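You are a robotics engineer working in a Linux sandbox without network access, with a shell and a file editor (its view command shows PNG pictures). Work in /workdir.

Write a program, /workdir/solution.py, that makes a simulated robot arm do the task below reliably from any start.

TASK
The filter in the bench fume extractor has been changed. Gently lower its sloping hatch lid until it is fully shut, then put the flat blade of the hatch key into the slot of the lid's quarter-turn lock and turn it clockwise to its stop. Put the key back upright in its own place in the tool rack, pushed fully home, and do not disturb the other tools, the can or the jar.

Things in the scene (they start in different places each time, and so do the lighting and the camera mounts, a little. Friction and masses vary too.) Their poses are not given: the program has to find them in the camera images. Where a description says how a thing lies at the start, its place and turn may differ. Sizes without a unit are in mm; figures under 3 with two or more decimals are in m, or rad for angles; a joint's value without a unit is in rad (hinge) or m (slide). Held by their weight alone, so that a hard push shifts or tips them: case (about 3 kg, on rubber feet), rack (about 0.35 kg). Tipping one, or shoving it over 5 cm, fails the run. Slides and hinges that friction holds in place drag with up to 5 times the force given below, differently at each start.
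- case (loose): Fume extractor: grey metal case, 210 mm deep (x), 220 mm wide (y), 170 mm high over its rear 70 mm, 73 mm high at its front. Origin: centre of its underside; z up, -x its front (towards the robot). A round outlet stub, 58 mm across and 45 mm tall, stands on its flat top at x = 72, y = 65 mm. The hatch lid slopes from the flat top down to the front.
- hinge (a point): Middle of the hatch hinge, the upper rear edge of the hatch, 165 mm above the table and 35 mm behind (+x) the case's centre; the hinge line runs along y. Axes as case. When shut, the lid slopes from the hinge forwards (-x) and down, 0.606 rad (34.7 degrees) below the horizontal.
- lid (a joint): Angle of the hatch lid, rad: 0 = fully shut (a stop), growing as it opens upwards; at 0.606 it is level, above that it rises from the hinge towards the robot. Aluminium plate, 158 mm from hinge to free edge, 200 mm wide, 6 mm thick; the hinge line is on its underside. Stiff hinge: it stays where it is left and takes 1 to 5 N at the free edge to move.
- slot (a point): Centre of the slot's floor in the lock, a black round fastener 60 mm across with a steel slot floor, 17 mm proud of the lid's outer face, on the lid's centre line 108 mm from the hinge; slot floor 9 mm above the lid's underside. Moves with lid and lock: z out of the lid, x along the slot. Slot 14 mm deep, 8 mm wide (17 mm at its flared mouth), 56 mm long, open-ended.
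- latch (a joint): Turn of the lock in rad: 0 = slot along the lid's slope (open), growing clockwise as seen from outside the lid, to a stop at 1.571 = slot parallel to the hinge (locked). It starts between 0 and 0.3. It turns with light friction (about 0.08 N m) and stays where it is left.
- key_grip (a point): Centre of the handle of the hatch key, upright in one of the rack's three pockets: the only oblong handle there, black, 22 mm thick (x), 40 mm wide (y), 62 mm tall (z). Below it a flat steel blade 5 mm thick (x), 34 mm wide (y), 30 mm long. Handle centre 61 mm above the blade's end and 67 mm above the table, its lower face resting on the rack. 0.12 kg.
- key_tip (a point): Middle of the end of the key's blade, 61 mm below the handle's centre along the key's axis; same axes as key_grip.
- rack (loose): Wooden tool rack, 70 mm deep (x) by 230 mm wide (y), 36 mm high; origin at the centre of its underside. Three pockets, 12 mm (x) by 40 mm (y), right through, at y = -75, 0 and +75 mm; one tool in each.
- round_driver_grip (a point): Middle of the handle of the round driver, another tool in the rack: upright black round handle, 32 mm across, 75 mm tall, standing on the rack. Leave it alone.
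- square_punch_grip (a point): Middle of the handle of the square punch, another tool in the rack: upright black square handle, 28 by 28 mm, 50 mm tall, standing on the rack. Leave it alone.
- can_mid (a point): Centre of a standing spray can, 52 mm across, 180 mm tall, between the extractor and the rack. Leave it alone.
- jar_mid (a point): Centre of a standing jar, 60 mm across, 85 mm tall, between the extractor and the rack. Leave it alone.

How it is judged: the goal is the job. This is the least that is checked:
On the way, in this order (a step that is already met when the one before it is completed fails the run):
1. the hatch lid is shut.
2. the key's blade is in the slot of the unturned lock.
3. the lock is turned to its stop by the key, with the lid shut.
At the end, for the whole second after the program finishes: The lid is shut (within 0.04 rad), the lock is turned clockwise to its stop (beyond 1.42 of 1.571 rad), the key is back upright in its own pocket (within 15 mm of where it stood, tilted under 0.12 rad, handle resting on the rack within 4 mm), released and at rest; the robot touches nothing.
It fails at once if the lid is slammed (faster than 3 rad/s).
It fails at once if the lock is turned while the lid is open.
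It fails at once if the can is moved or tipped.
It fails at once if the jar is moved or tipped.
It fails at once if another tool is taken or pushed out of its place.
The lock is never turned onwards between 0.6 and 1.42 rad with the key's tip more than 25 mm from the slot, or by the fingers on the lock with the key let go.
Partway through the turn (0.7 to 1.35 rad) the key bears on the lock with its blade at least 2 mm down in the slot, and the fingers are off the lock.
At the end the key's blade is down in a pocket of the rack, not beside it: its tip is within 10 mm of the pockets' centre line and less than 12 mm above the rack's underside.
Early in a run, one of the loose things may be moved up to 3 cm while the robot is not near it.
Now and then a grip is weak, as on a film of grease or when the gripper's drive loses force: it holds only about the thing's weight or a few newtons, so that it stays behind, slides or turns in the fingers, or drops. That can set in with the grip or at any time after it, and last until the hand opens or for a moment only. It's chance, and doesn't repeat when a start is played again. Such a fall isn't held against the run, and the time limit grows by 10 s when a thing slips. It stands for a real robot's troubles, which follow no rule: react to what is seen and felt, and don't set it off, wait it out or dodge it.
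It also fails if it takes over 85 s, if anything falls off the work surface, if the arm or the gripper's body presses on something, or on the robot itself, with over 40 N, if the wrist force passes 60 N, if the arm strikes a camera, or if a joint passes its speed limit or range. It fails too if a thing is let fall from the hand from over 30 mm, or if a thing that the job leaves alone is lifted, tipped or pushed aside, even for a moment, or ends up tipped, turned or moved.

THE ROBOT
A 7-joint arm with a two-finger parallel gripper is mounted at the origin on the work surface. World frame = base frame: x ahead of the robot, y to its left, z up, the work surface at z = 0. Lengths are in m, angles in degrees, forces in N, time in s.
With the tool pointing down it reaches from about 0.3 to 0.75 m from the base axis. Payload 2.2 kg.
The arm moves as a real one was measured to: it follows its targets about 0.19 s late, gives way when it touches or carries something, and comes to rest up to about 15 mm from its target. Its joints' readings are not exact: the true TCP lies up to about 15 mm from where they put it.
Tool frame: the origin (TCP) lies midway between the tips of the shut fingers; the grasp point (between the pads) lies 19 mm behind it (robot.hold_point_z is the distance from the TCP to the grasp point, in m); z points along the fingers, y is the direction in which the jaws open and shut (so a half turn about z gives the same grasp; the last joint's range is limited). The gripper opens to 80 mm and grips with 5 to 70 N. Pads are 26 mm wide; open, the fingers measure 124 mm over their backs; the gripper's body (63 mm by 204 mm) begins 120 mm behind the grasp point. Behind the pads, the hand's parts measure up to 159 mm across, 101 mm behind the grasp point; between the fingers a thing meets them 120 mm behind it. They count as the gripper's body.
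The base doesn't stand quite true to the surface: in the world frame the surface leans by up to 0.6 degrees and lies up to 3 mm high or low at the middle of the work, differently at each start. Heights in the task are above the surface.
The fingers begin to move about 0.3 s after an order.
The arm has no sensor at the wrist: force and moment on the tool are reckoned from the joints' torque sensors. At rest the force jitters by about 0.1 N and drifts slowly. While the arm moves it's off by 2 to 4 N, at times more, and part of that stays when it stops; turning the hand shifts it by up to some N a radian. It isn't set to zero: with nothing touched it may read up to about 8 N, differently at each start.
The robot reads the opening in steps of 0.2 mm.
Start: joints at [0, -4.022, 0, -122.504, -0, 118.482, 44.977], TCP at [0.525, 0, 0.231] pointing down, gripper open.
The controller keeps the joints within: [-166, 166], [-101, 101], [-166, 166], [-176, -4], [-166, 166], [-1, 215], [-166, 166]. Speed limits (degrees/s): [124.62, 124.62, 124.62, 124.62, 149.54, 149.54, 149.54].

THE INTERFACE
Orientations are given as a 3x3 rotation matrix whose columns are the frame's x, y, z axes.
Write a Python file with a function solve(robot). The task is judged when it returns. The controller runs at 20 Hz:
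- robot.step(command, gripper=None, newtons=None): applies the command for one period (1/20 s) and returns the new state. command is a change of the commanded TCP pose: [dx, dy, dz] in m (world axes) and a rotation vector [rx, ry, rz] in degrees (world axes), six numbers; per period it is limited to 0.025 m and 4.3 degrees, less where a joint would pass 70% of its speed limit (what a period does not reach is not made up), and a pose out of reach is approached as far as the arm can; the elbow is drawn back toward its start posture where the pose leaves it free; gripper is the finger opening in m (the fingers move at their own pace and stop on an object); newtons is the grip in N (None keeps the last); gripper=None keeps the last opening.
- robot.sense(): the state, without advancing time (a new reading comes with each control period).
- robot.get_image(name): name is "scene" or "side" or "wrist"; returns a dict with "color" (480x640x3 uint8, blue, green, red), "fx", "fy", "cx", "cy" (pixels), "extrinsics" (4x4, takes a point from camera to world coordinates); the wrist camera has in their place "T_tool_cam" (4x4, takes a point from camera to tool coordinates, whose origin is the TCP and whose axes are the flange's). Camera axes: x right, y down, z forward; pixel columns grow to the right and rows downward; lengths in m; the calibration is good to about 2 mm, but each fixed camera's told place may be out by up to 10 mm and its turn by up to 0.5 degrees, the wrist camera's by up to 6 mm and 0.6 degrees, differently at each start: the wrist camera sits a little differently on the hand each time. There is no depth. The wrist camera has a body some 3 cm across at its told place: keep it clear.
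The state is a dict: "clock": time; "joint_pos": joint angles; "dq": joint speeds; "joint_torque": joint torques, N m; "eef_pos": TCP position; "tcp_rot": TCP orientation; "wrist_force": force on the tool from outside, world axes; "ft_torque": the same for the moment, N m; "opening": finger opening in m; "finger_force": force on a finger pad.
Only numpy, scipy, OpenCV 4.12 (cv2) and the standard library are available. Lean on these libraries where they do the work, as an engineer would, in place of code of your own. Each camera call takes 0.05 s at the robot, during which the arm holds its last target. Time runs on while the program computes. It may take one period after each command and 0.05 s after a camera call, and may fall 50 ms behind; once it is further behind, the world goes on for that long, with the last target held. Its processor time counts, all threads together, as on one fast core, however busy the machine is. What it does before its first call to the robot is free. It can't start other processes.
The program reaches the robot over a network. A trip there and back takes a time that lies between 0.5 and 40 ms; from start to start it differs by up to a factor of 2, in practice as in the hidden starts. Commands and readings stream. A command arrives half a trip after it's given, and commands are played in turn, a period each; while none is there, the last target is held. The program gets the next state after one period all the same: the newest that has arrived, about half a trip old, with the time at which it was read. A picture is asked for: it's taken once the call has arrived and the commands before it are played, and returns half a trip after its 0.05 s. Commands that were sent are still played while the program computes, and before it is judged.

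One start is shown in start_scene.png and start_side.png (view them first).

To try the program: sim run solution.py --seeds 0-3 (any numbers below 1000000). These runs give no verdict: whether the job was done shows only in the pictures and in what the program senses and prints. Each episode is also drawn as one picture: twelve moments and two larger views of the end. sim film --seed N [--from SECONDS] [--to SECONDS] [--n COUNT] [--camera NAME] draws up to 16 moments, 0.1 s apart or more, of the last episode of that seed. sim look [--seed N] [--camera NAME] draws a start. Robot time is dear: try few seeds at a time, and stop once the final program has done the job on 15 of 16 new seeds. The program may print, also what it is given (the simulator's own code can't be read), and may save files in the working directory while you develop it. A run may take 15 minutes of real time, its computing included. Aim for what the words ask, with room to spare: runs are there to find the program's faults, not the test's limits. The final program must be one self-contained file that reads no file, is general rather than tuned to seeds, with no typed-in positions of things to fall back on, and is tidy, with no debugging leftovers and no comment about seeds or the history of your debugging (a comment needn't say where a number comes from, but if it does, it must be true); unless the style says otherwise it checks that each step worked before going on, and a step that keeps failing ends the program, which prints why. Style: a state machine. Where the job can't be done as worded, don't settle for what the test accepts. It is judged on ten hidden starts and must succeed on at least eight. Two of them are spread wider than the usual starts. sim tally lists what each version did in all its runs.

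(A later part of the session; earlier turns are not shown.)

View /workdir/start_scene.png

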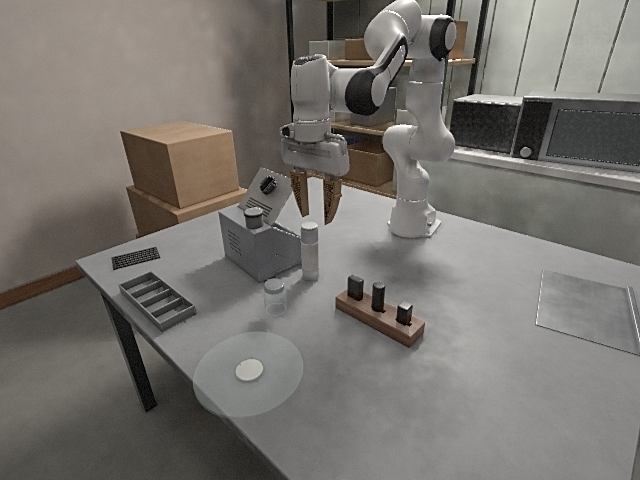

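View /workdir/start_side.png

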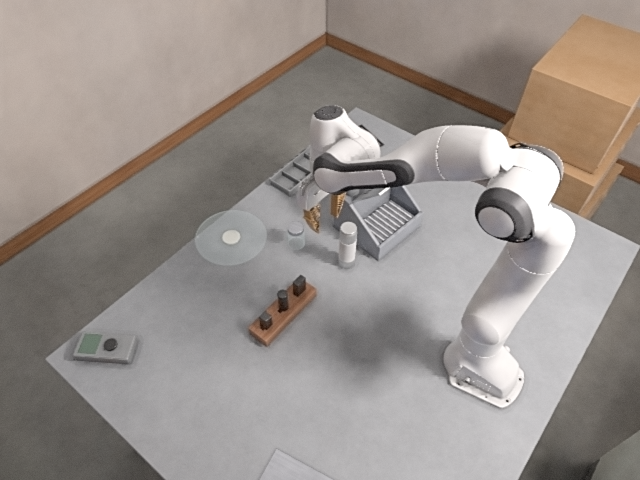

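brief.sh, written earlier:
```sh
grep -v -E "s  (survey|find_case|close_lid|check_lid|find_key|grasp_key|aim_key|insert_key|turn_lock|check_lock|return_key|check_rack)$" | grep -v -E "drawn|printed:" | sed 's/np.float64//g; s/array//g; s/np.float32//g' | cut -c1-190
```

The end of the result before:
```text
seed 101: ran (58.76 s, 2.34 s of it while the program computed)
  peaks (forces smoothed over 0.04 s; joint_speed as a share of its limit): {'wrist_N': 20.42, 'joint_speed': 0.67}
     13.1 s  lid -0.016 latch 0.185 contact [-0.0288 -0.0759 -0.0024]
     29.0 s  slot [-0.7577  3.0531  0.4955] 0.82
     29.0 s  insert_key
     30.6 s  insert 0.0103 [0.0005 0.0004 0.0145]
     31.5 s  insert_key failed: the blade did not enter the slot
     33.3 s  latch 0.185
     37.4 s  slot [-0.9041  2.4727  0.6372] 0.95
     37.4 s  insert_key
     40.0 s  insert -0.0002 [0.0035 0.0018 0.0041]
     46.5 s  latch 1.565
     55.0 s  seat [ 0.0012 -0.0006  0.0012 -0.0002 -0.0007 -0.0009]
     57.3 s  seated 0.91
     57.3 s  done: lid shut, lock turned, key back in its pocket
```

```bash
cd /workdir; md5sum solution.py; sim run solution.py --seeds 200-203 | sh dev/brief.sh; sim tally | tail -3
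```

```text
9499d8fadce0b62a92adbbd8908ca90f  solution.py
seed 200: ran (69.74 s, 2.46 s of it while the program computed)
  peaks (forces smoothed over 0.04 s; joint_speed as a share of its limit): {'wrist_N': 16.47, 'joint_speed': 0.69}
     23.2 s  the key has slipped in the fingers
     28.3 s  grasp_key failed: the key did not come along
     68.4 s  done: lid shut, lock turned, key back in its pocket
seed 201: ran (49.28 s, 1.67 s of it while the program computed)
  peaks (forces smoothed over 0.04 s; joint_speed as a share of its limit): {'wrist_N': 23.61, 'joint_speed': 0.69}
     47.9 s  done: lid shut, lock turned, key back in its pocket
seed 202: ran (52.18 s, 1.93 s of it while the program computed)
  peaks (forces smoothed over 0.04 s; joint_speed as a share of its limit): {'wrist_N': 20.48, 'joint_speed': 0.47}
     50.8 s  done: lid shut, lock turned, key back in its pocket
seed 203: ran (48.78 s, 1.82 s of it while the program computed)
  peaks (forces smoothed over 0.04 s; joint_speed as a share of its limit): {'wrist_N': 18.64, 'joint_speed': 0.69}
     47.4 s  done: lid shut, lock turned, key back in its pocket
4 run
version 10, dev/x6.py: 1 runs, on seeds 101; peak wrist force 24 N, highest fall 0 mm, largest shift of a thing to be left alone 3 mm
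version 11, dev/x6.py: 1 runs, on seeds 101; peak wrist force 20 N, highest fall 0 mm, largest shift of a thing to be left alone 2 mm
version 12, solution.py as it stands: 4 runs, on seeds 200-203; peak wrist force 24 N, highest fall 0 mm, largest shift of a thing to be left alone 3 mm
```

```bash
cd /workdir; sim film --seed 200 --from 21 --to 42 --n 16 --camera wrist; ls -t pics | head -6
```

```text
picture: /workdir/pics/part_3_200.png
part_3_200.png
film_57_203.png
film_57_202.png
film_57_201.png
film_57_200.png
film_53_101.png
```

View /workdir/pics/part_3_200.png

View /workdir/pics/film_57_200.png

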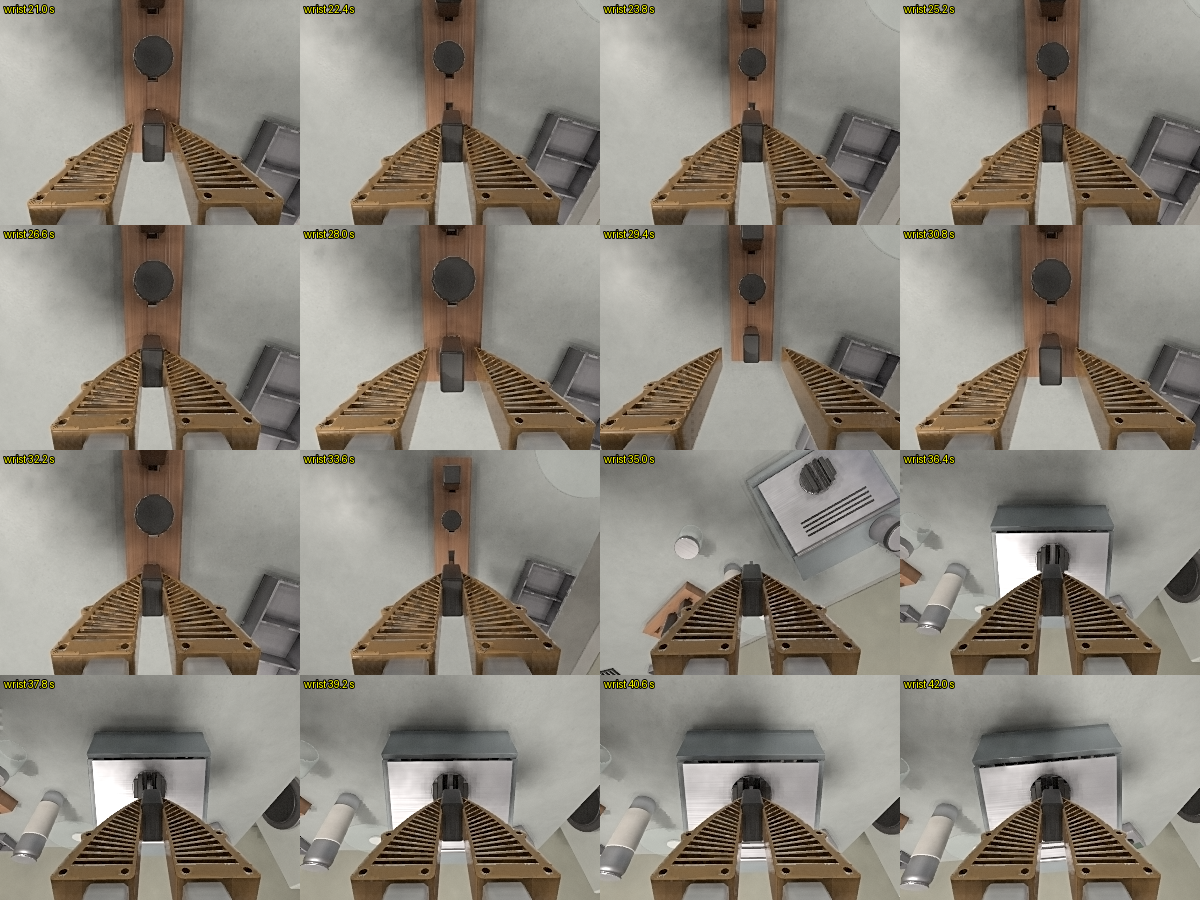

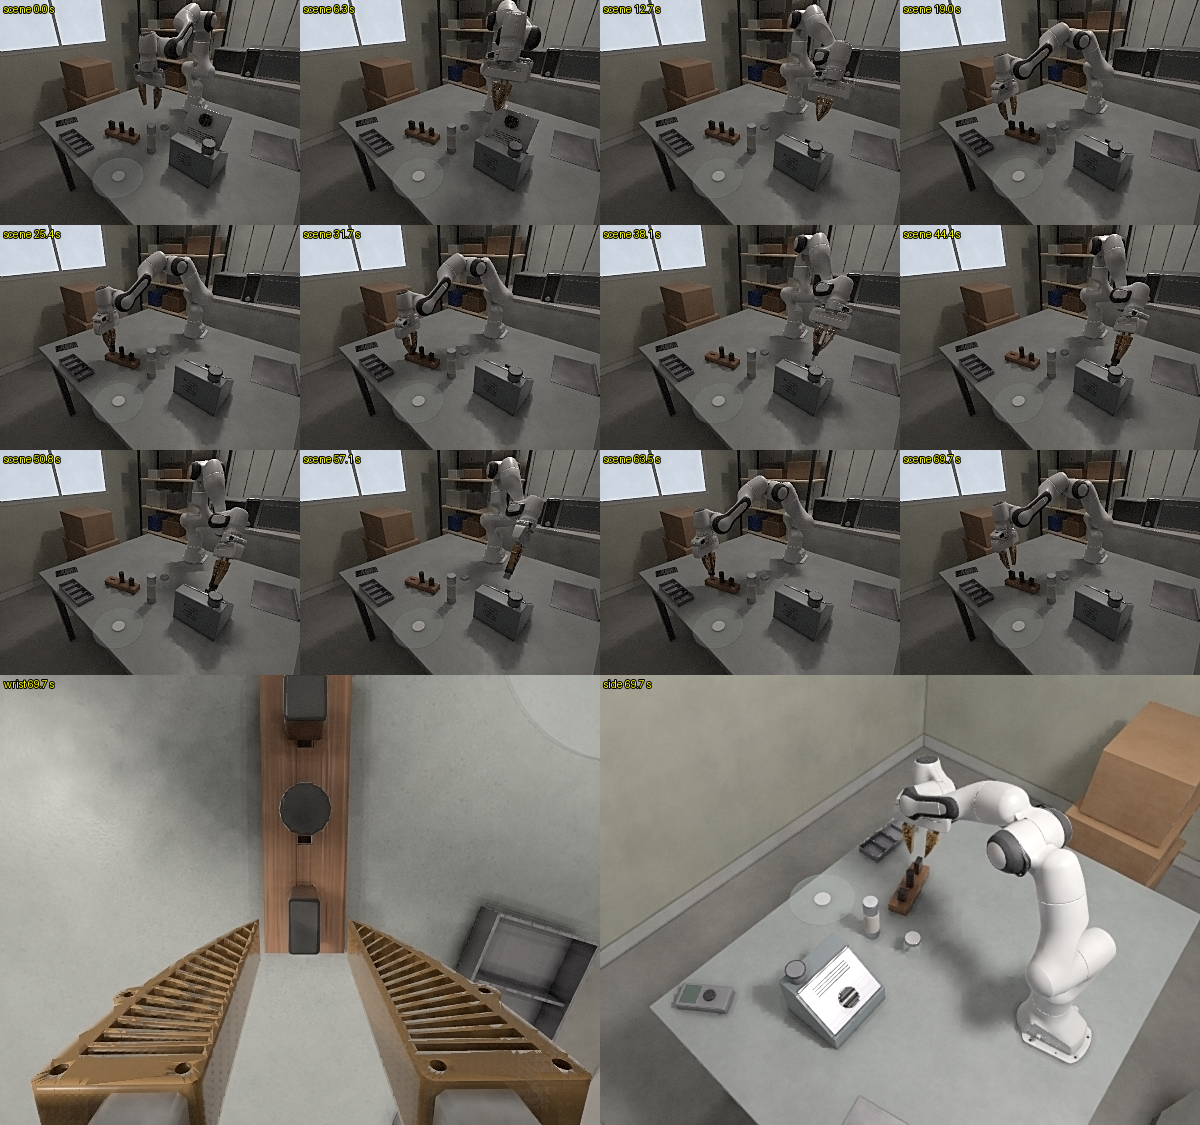

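```bash
cd /workdir; sim run solution.py --seeds 204-209 > dev/v1.log; sh dev/brief.sh < dev/v1.log; awk '/^seed .*: ran/{s=$2} /s  [a-z_]+$/{c[s" "$3]++} END{for(k in c) if(c[k]>1) print k,c[k]}' dev/v1.log
```

```text
seed 204: ran (54.53 s, 2.22 s of it while the program computed)
  peaks (forces smoothed over 0.04 s; joint_speed as a share of its limit): {'wrist_N': 14.71, 'joint_speed': 0.68}
      5.6 s  find_case failed: the extractor does not match the picture
     53.1 s  done: lid shut, lock turned, key back in its pocket
seed 205: ran (48.44 s, 1.87 s of it while the program computed)
  peaks (forces smoothed over 0.04 s; joint_speed as a share of its limit): {'wrist_N': 18.62, 'joint_speed': 0.64}
     47.1 s  done: lid shut, lock turned, key back in its pocket
seed 206: ran (51.03 s, 2.16 s of it while the program computed)
  peaks (forces smoothed over 0.04 s; joint_speed as a share of its limit): {'wrist_N': 16.03, 'joint_speed': 0.7}
      5.0 s  find_case failed: the extractor does not match the picture
     49.6 s  done: lid shut, lock turned, key back in its pocket
seed 207: ran (47.78 s, 1.83 s of it while the program computed)
  peaks (forces smoothed over 0.04 s; joint_speed as a share of its limit): {'wrist_N': 14.93, 'joint_speed': 0.69}
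     46.4 s  done: lid shut, lock turned, key back in its pocket
seed 208: ran (48.88 s, 1.68 s of it while the program computed)
  peaks (forces smoothed over 0.04 s; joint_speed as a share of its limit): {'wrist_N': 18.25, 'joint_speed': 0.71}
     47.5 s  done: lid shut, lock turned, key back in its pocket
seed 209: ran (49.83 s, 1.76 s of it while the program computed)
  peaks (forces smoothed over 0.04 s; joint_speed as a share of its limit): {'wrist_N': 15.62, 'joint_speed': 0.57}
     48.4 s  done: lid shut, lock turned, key back in its pocket
6 run
206: find_case 2
204: find_case 2
```

```bash
cd /workdir; sim run solution.py --seeds 210-215 > dev/v2.log; sh dev/brief.sh < dev/v2.log; awk '/^seed .*: ran/{s=$2} /s  [a-z_]+$/{c[s" "$3]++} END{for(k in c) if(c[k]>1) print k,c[k]}' dev/v2.log; sim tally | tail -1; python3 - <<'E'
import cv2,glob,numpy as np
ims=[]
for s in range(200,216):
    f=sorted(glob.glob(f'/workdir/pics/film_*_{s}.png'))[-1]; im=cv2.imread(f)[675:]
    im=np.hstack([im[:,150:450],im[:,600:]]); cv2.putText(im,str(s),(5,60),0,1,(0,255,255),2); ims.append(im)
for k in (0,1):
    r=ims[8*k:8*k+8]; cv2.imwrite(f'/workdir/dev/ends{k}.png',np.vstack([np.hstack(r[i:i+2]) for i in range(0,8,2)]))
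E
```

View /workdir/dev/ends0.png

View /workdir/dev/ends1.png

```text
seed 210: ran (52.16 s, 2.0 s of it while the program computed)
  peaks (forces smoothed over 0.04 s; joint_speed as a share of its limit): {'wrist_N': 14.47, 'joint_speed': 0.59}
     17.5 s  find_key failed: the key cannot be told from the other tools
     50.8 s  done: lid shut, lock turned, key back in its pocket
seed 211: ran (48.72 s, 1.95 s of it while the program computed)
  peaks (forces smoothed over 0.04 s; joint_speed as a share of its limit): {'wrist_N': 17.18, 'joint_speed': 0.71}
     47.4 s  done: lid shut, lock turned, key back in its pocket
seed 212: ran (52.44 s, 1.97 s of it while the program computed)
  peaks (forces smoothed over 0.04 s; joint_speed as a share of its limit): {'wrist_N': 15.52, 'joint_speed': 0.5}
     28.6 s  the key has slipped in the fingers
     51.1 s  done: lid shut, lock turned, key back in its pocket
seed 213: ran (49.12 s, 1.87 s of it while the program computed)
  peaks (forces smoothed over 0.04 s; joint_speed as a share of its limit): {'wrist_N': 16.14, 'joint_speed': 0.6}
     47.8 s  done: lid shut, lock turned, key back in its pocket
seed 214: ran (48.82 s, 1.89 s of it while the program computed)
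  peaks (forces smoothed over 0.04 s; joint_speed as a share of its limit): {'wrist_N': 17.13, 'joint_speed': 0.51}
     15.5 s  find_key failed: the key cannot be told from the other tools
     47.5 s  done: lid shut, lock turned, key back in its pocket
seed 215: ran (49.88 s, 1.82 s of it while the program computed)
  peaks (forces smoothed over 0.04 s; joint_speed as a share of its limit): {'wrist_N': 13.28, 'joint_speed': 0.62}
     48.5 s  done: lid shut, lock turned, key back in its pocket
6 run
210: find_key 2
214: find_key 2
version 12, solution.py as it stands: 16 runs, on seeds 200-215; peak wrist force 24 N, highest fall 0 mm, largest shift of a thing to be left alone 4 mm
```

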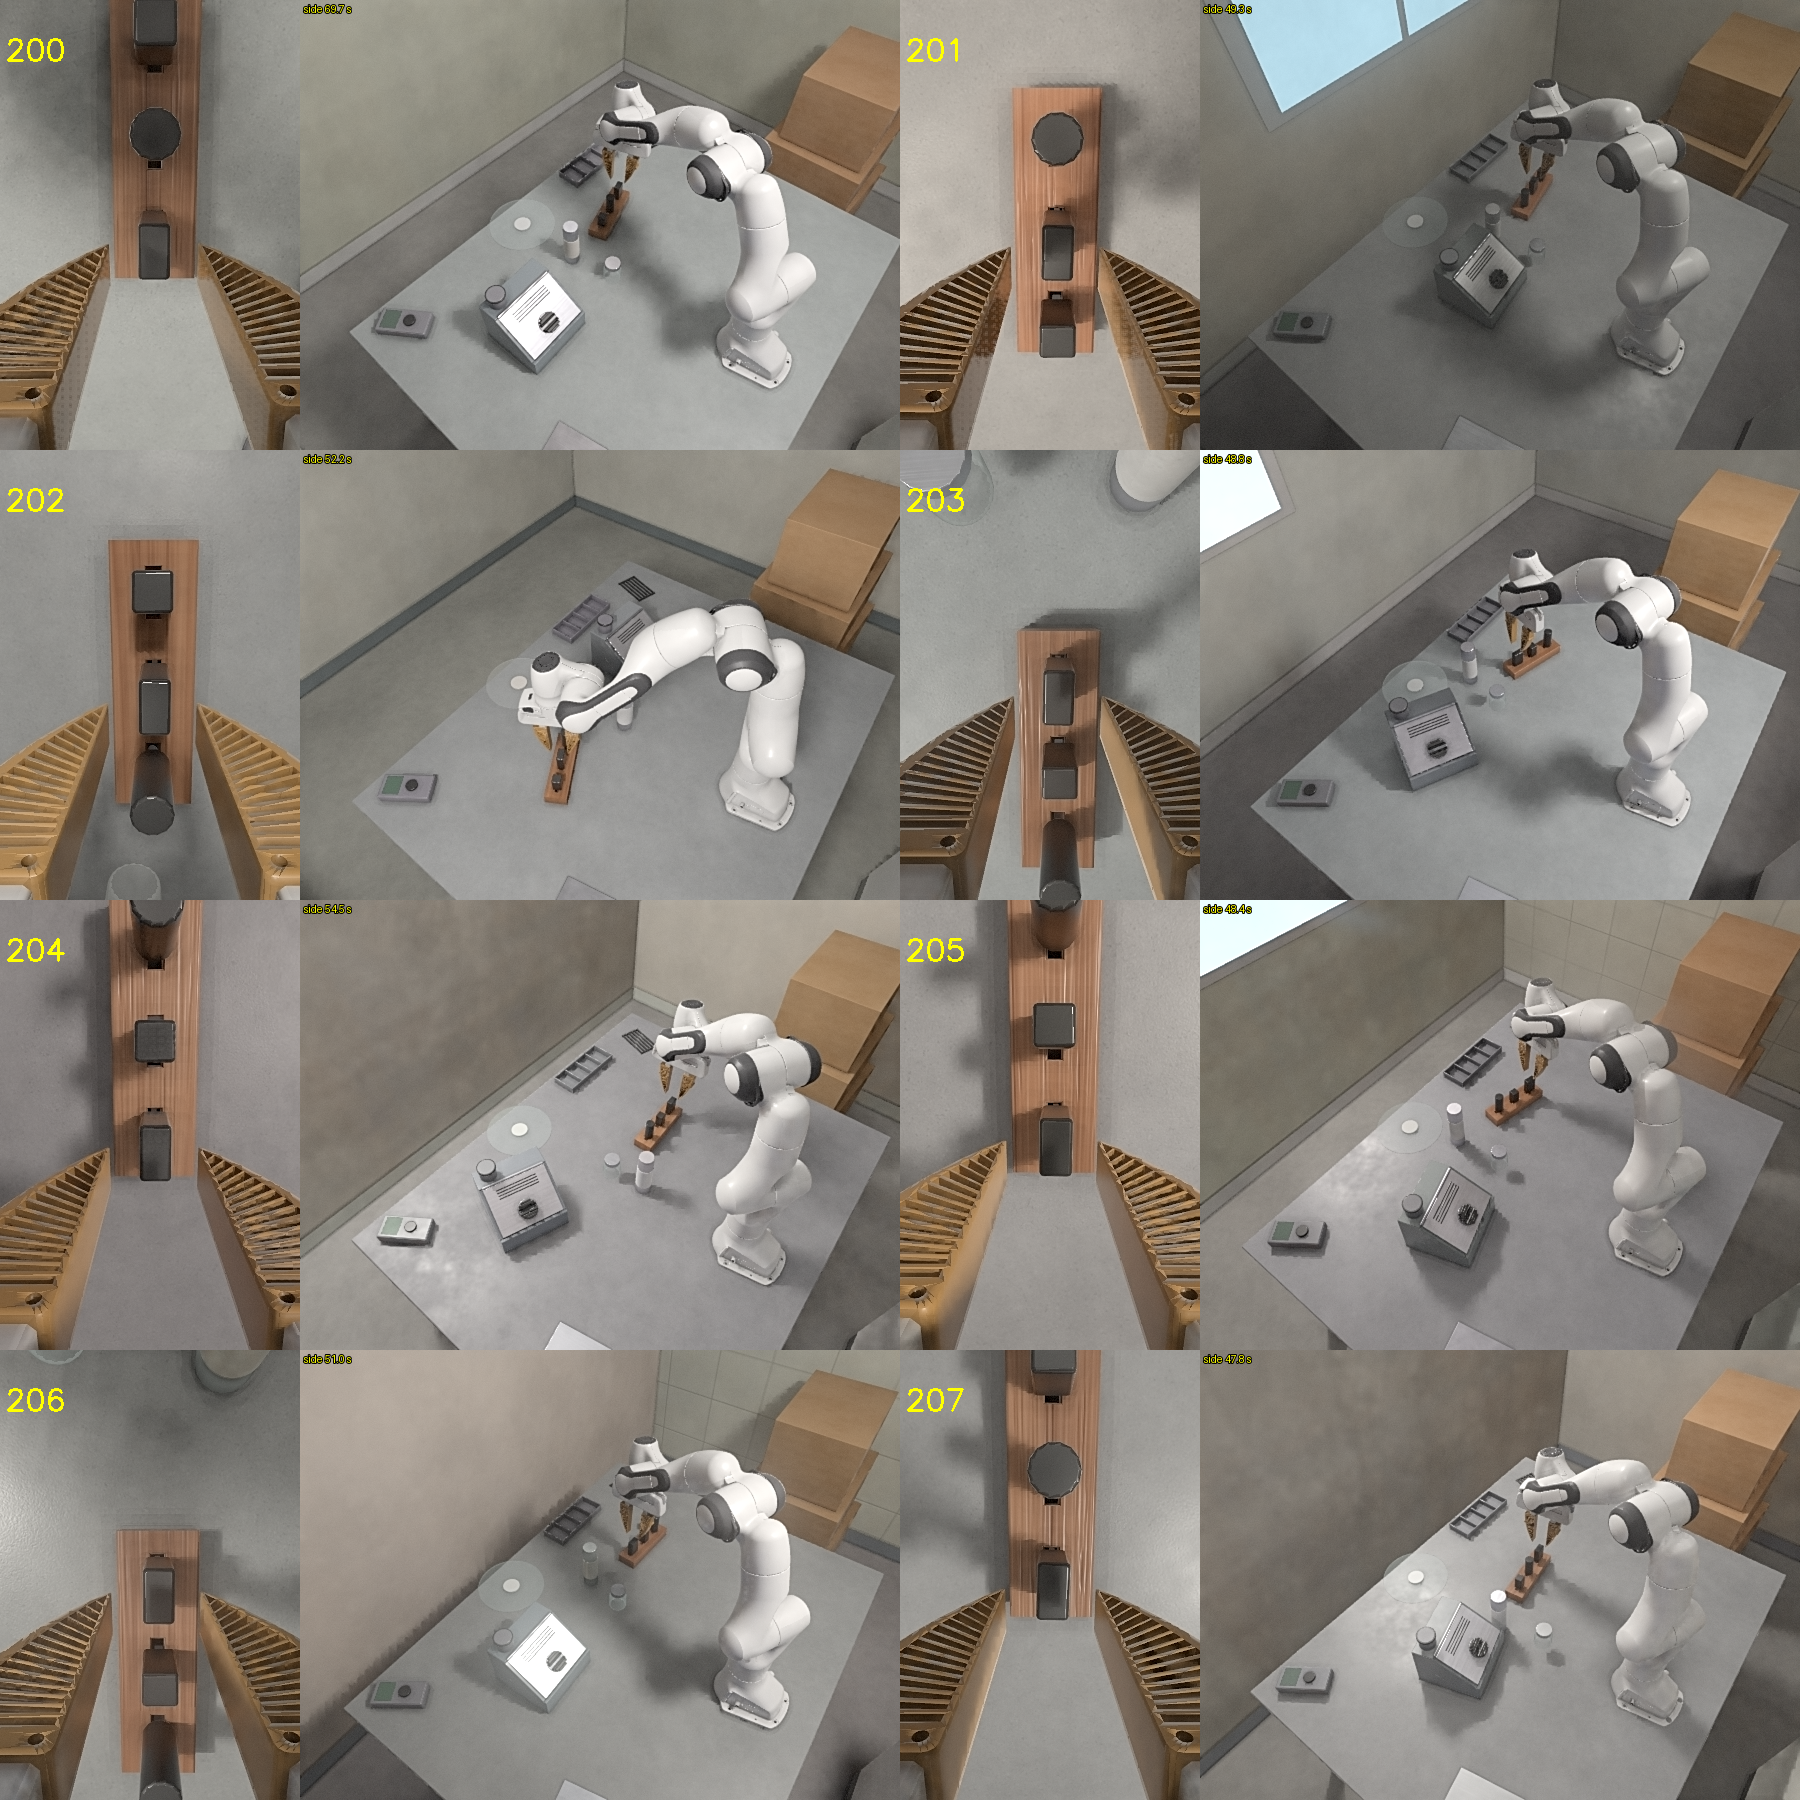

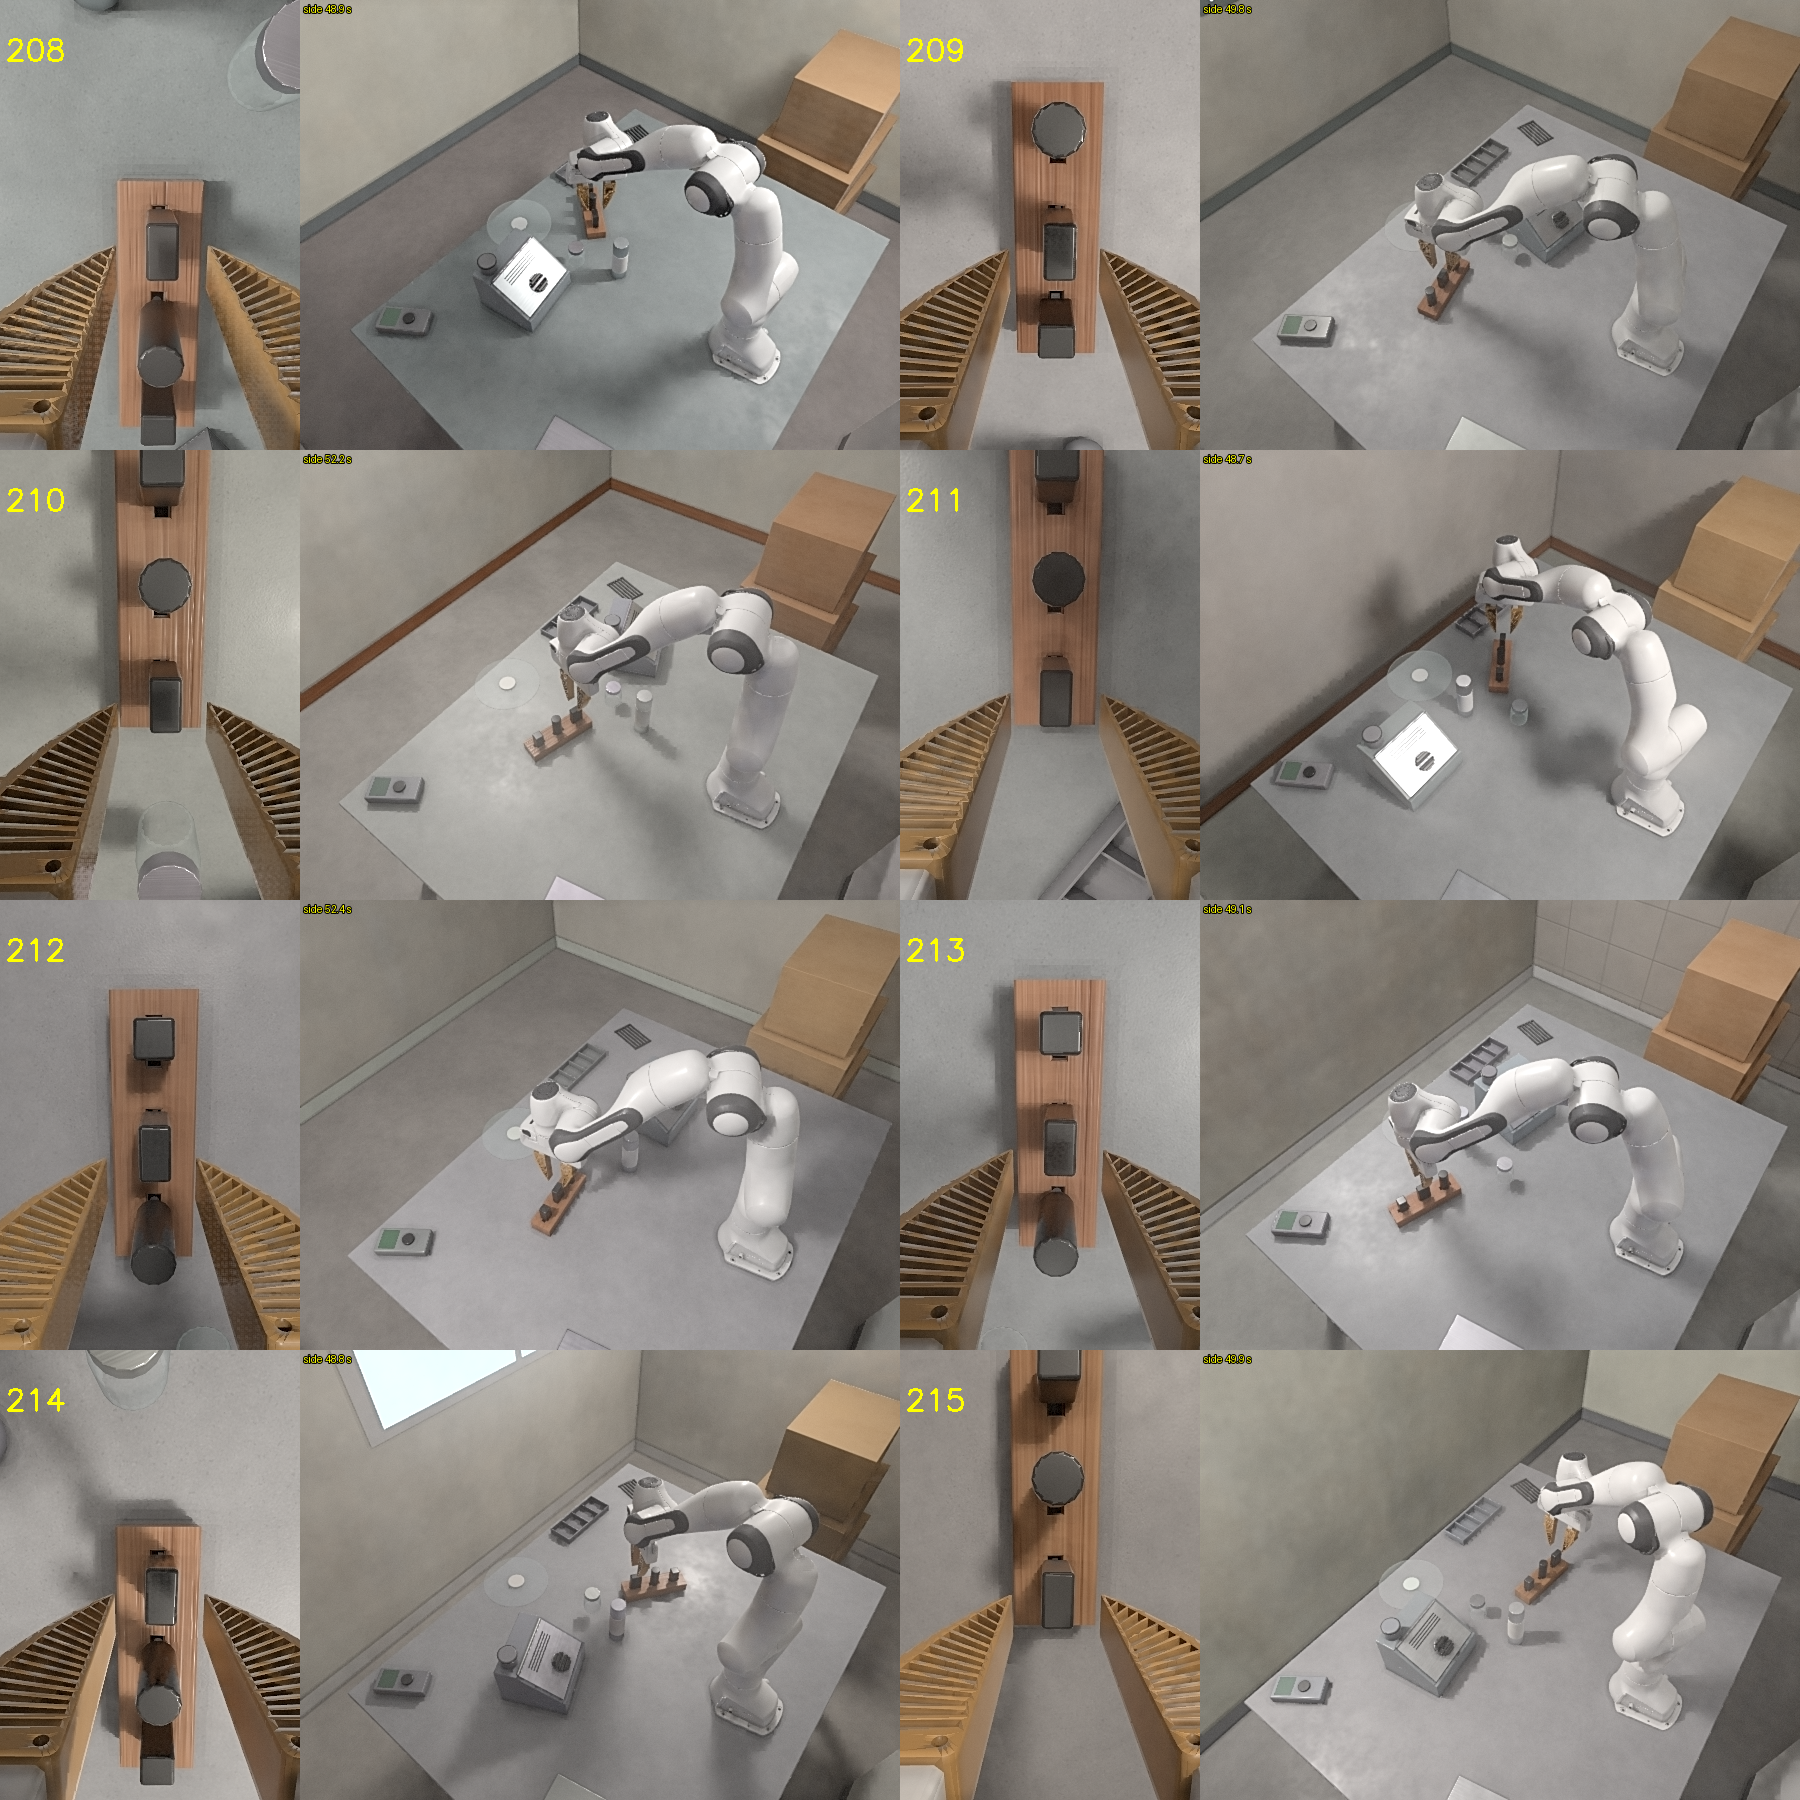

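```bash
cd /workdir; md5sum solution.py; grep -n -E "^(import|from) |open\(|print\(" solution.py; grep -n -i -E "seed|debug|#DEV" solution.py; sim tally
```

```text
9499d8fadce0b62a92adbbd8908ca90f  solution.py
8:import itertools
10:import cv2
11:import numpy as np
12:from scipy import ndimage
13:from scipy.optimize import least_squares
14:from scipy.spatial import ConvexHull
15:from scipy.spatial.transform import Rotation
1030:        print(f"{self.arm.state['clock']:5.1f} s  {text}")
version 1, dev/survey.py: 2 runs, on seeds 0-1; peak wrist force 2 N, highest fall 0 mm, largest shift of a thing to be left alone 0 mm
version 2, dev/survey.py: 12 runs, on seeds 0-4,6-7,9,12,14-16; peak wrist force 2 N, highest fall 0 mm, largest shift of a thing to be left alone 0 mm
version 3, dev/x1.py: 1 runs, on seeds 9; peak wrist force 2 N, highest fall 0 mm, largest shift of a thing to be left alone 0 mm
version 4, dev/x2.py: 1 runs, on seeds 4; peak wrist force 19 N, highest fall 0 mm, largest shift of a thing to be left alone 646 mm
version 5, dev/x3.py: 22 runs, on seeds 0-4,6-7,9,12,14-16,20-23,101; peak wrist force 24 N, highest fall 5 mm, largest shift of a thing to be left alone 536 mm
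version 6, dev/x4.py: 7 runs, on seeds 20-23; peak wrist force 17 N, highest fall 136 mm, largest shift of a thing to be left alone 728 mm
version 7, dev/x4.py: 1 runs, on seeds 14; peak wrist force 13 N, highest fall 0 mm, largest shift of a thing to be left alone 3 mm
version 8, dev/x5.py: 1 runs, on seeds 2; peak wrist force 15 N, highest fall 68 mm, largest shift of a thing to be left alone 6 mm
version 9, solution.py: 4 runs, on seeds 100-103; peak wrist force 24 N, highest fall 0 mm, largest shift of a thing to be left alone 666 mm
version 10, dev/x6.py: 1 runs, on seeds 101; peak wrist force 24 N, highest fall 0 mm, largest shift of a thing to be left alone 3 mm
version 11, dev/x6.py: 1 runs, on seeds 101; peak wrist force 20 N, highest fall 0 mm, largest shift of a thing to be left alone 2 mm
version 12, solution.py as it stands: 16 runs, on seeds 200-215; peak wrist force 24 N, highest fall 0 mm, largest shift of a thing to be left alone 4 mm
```

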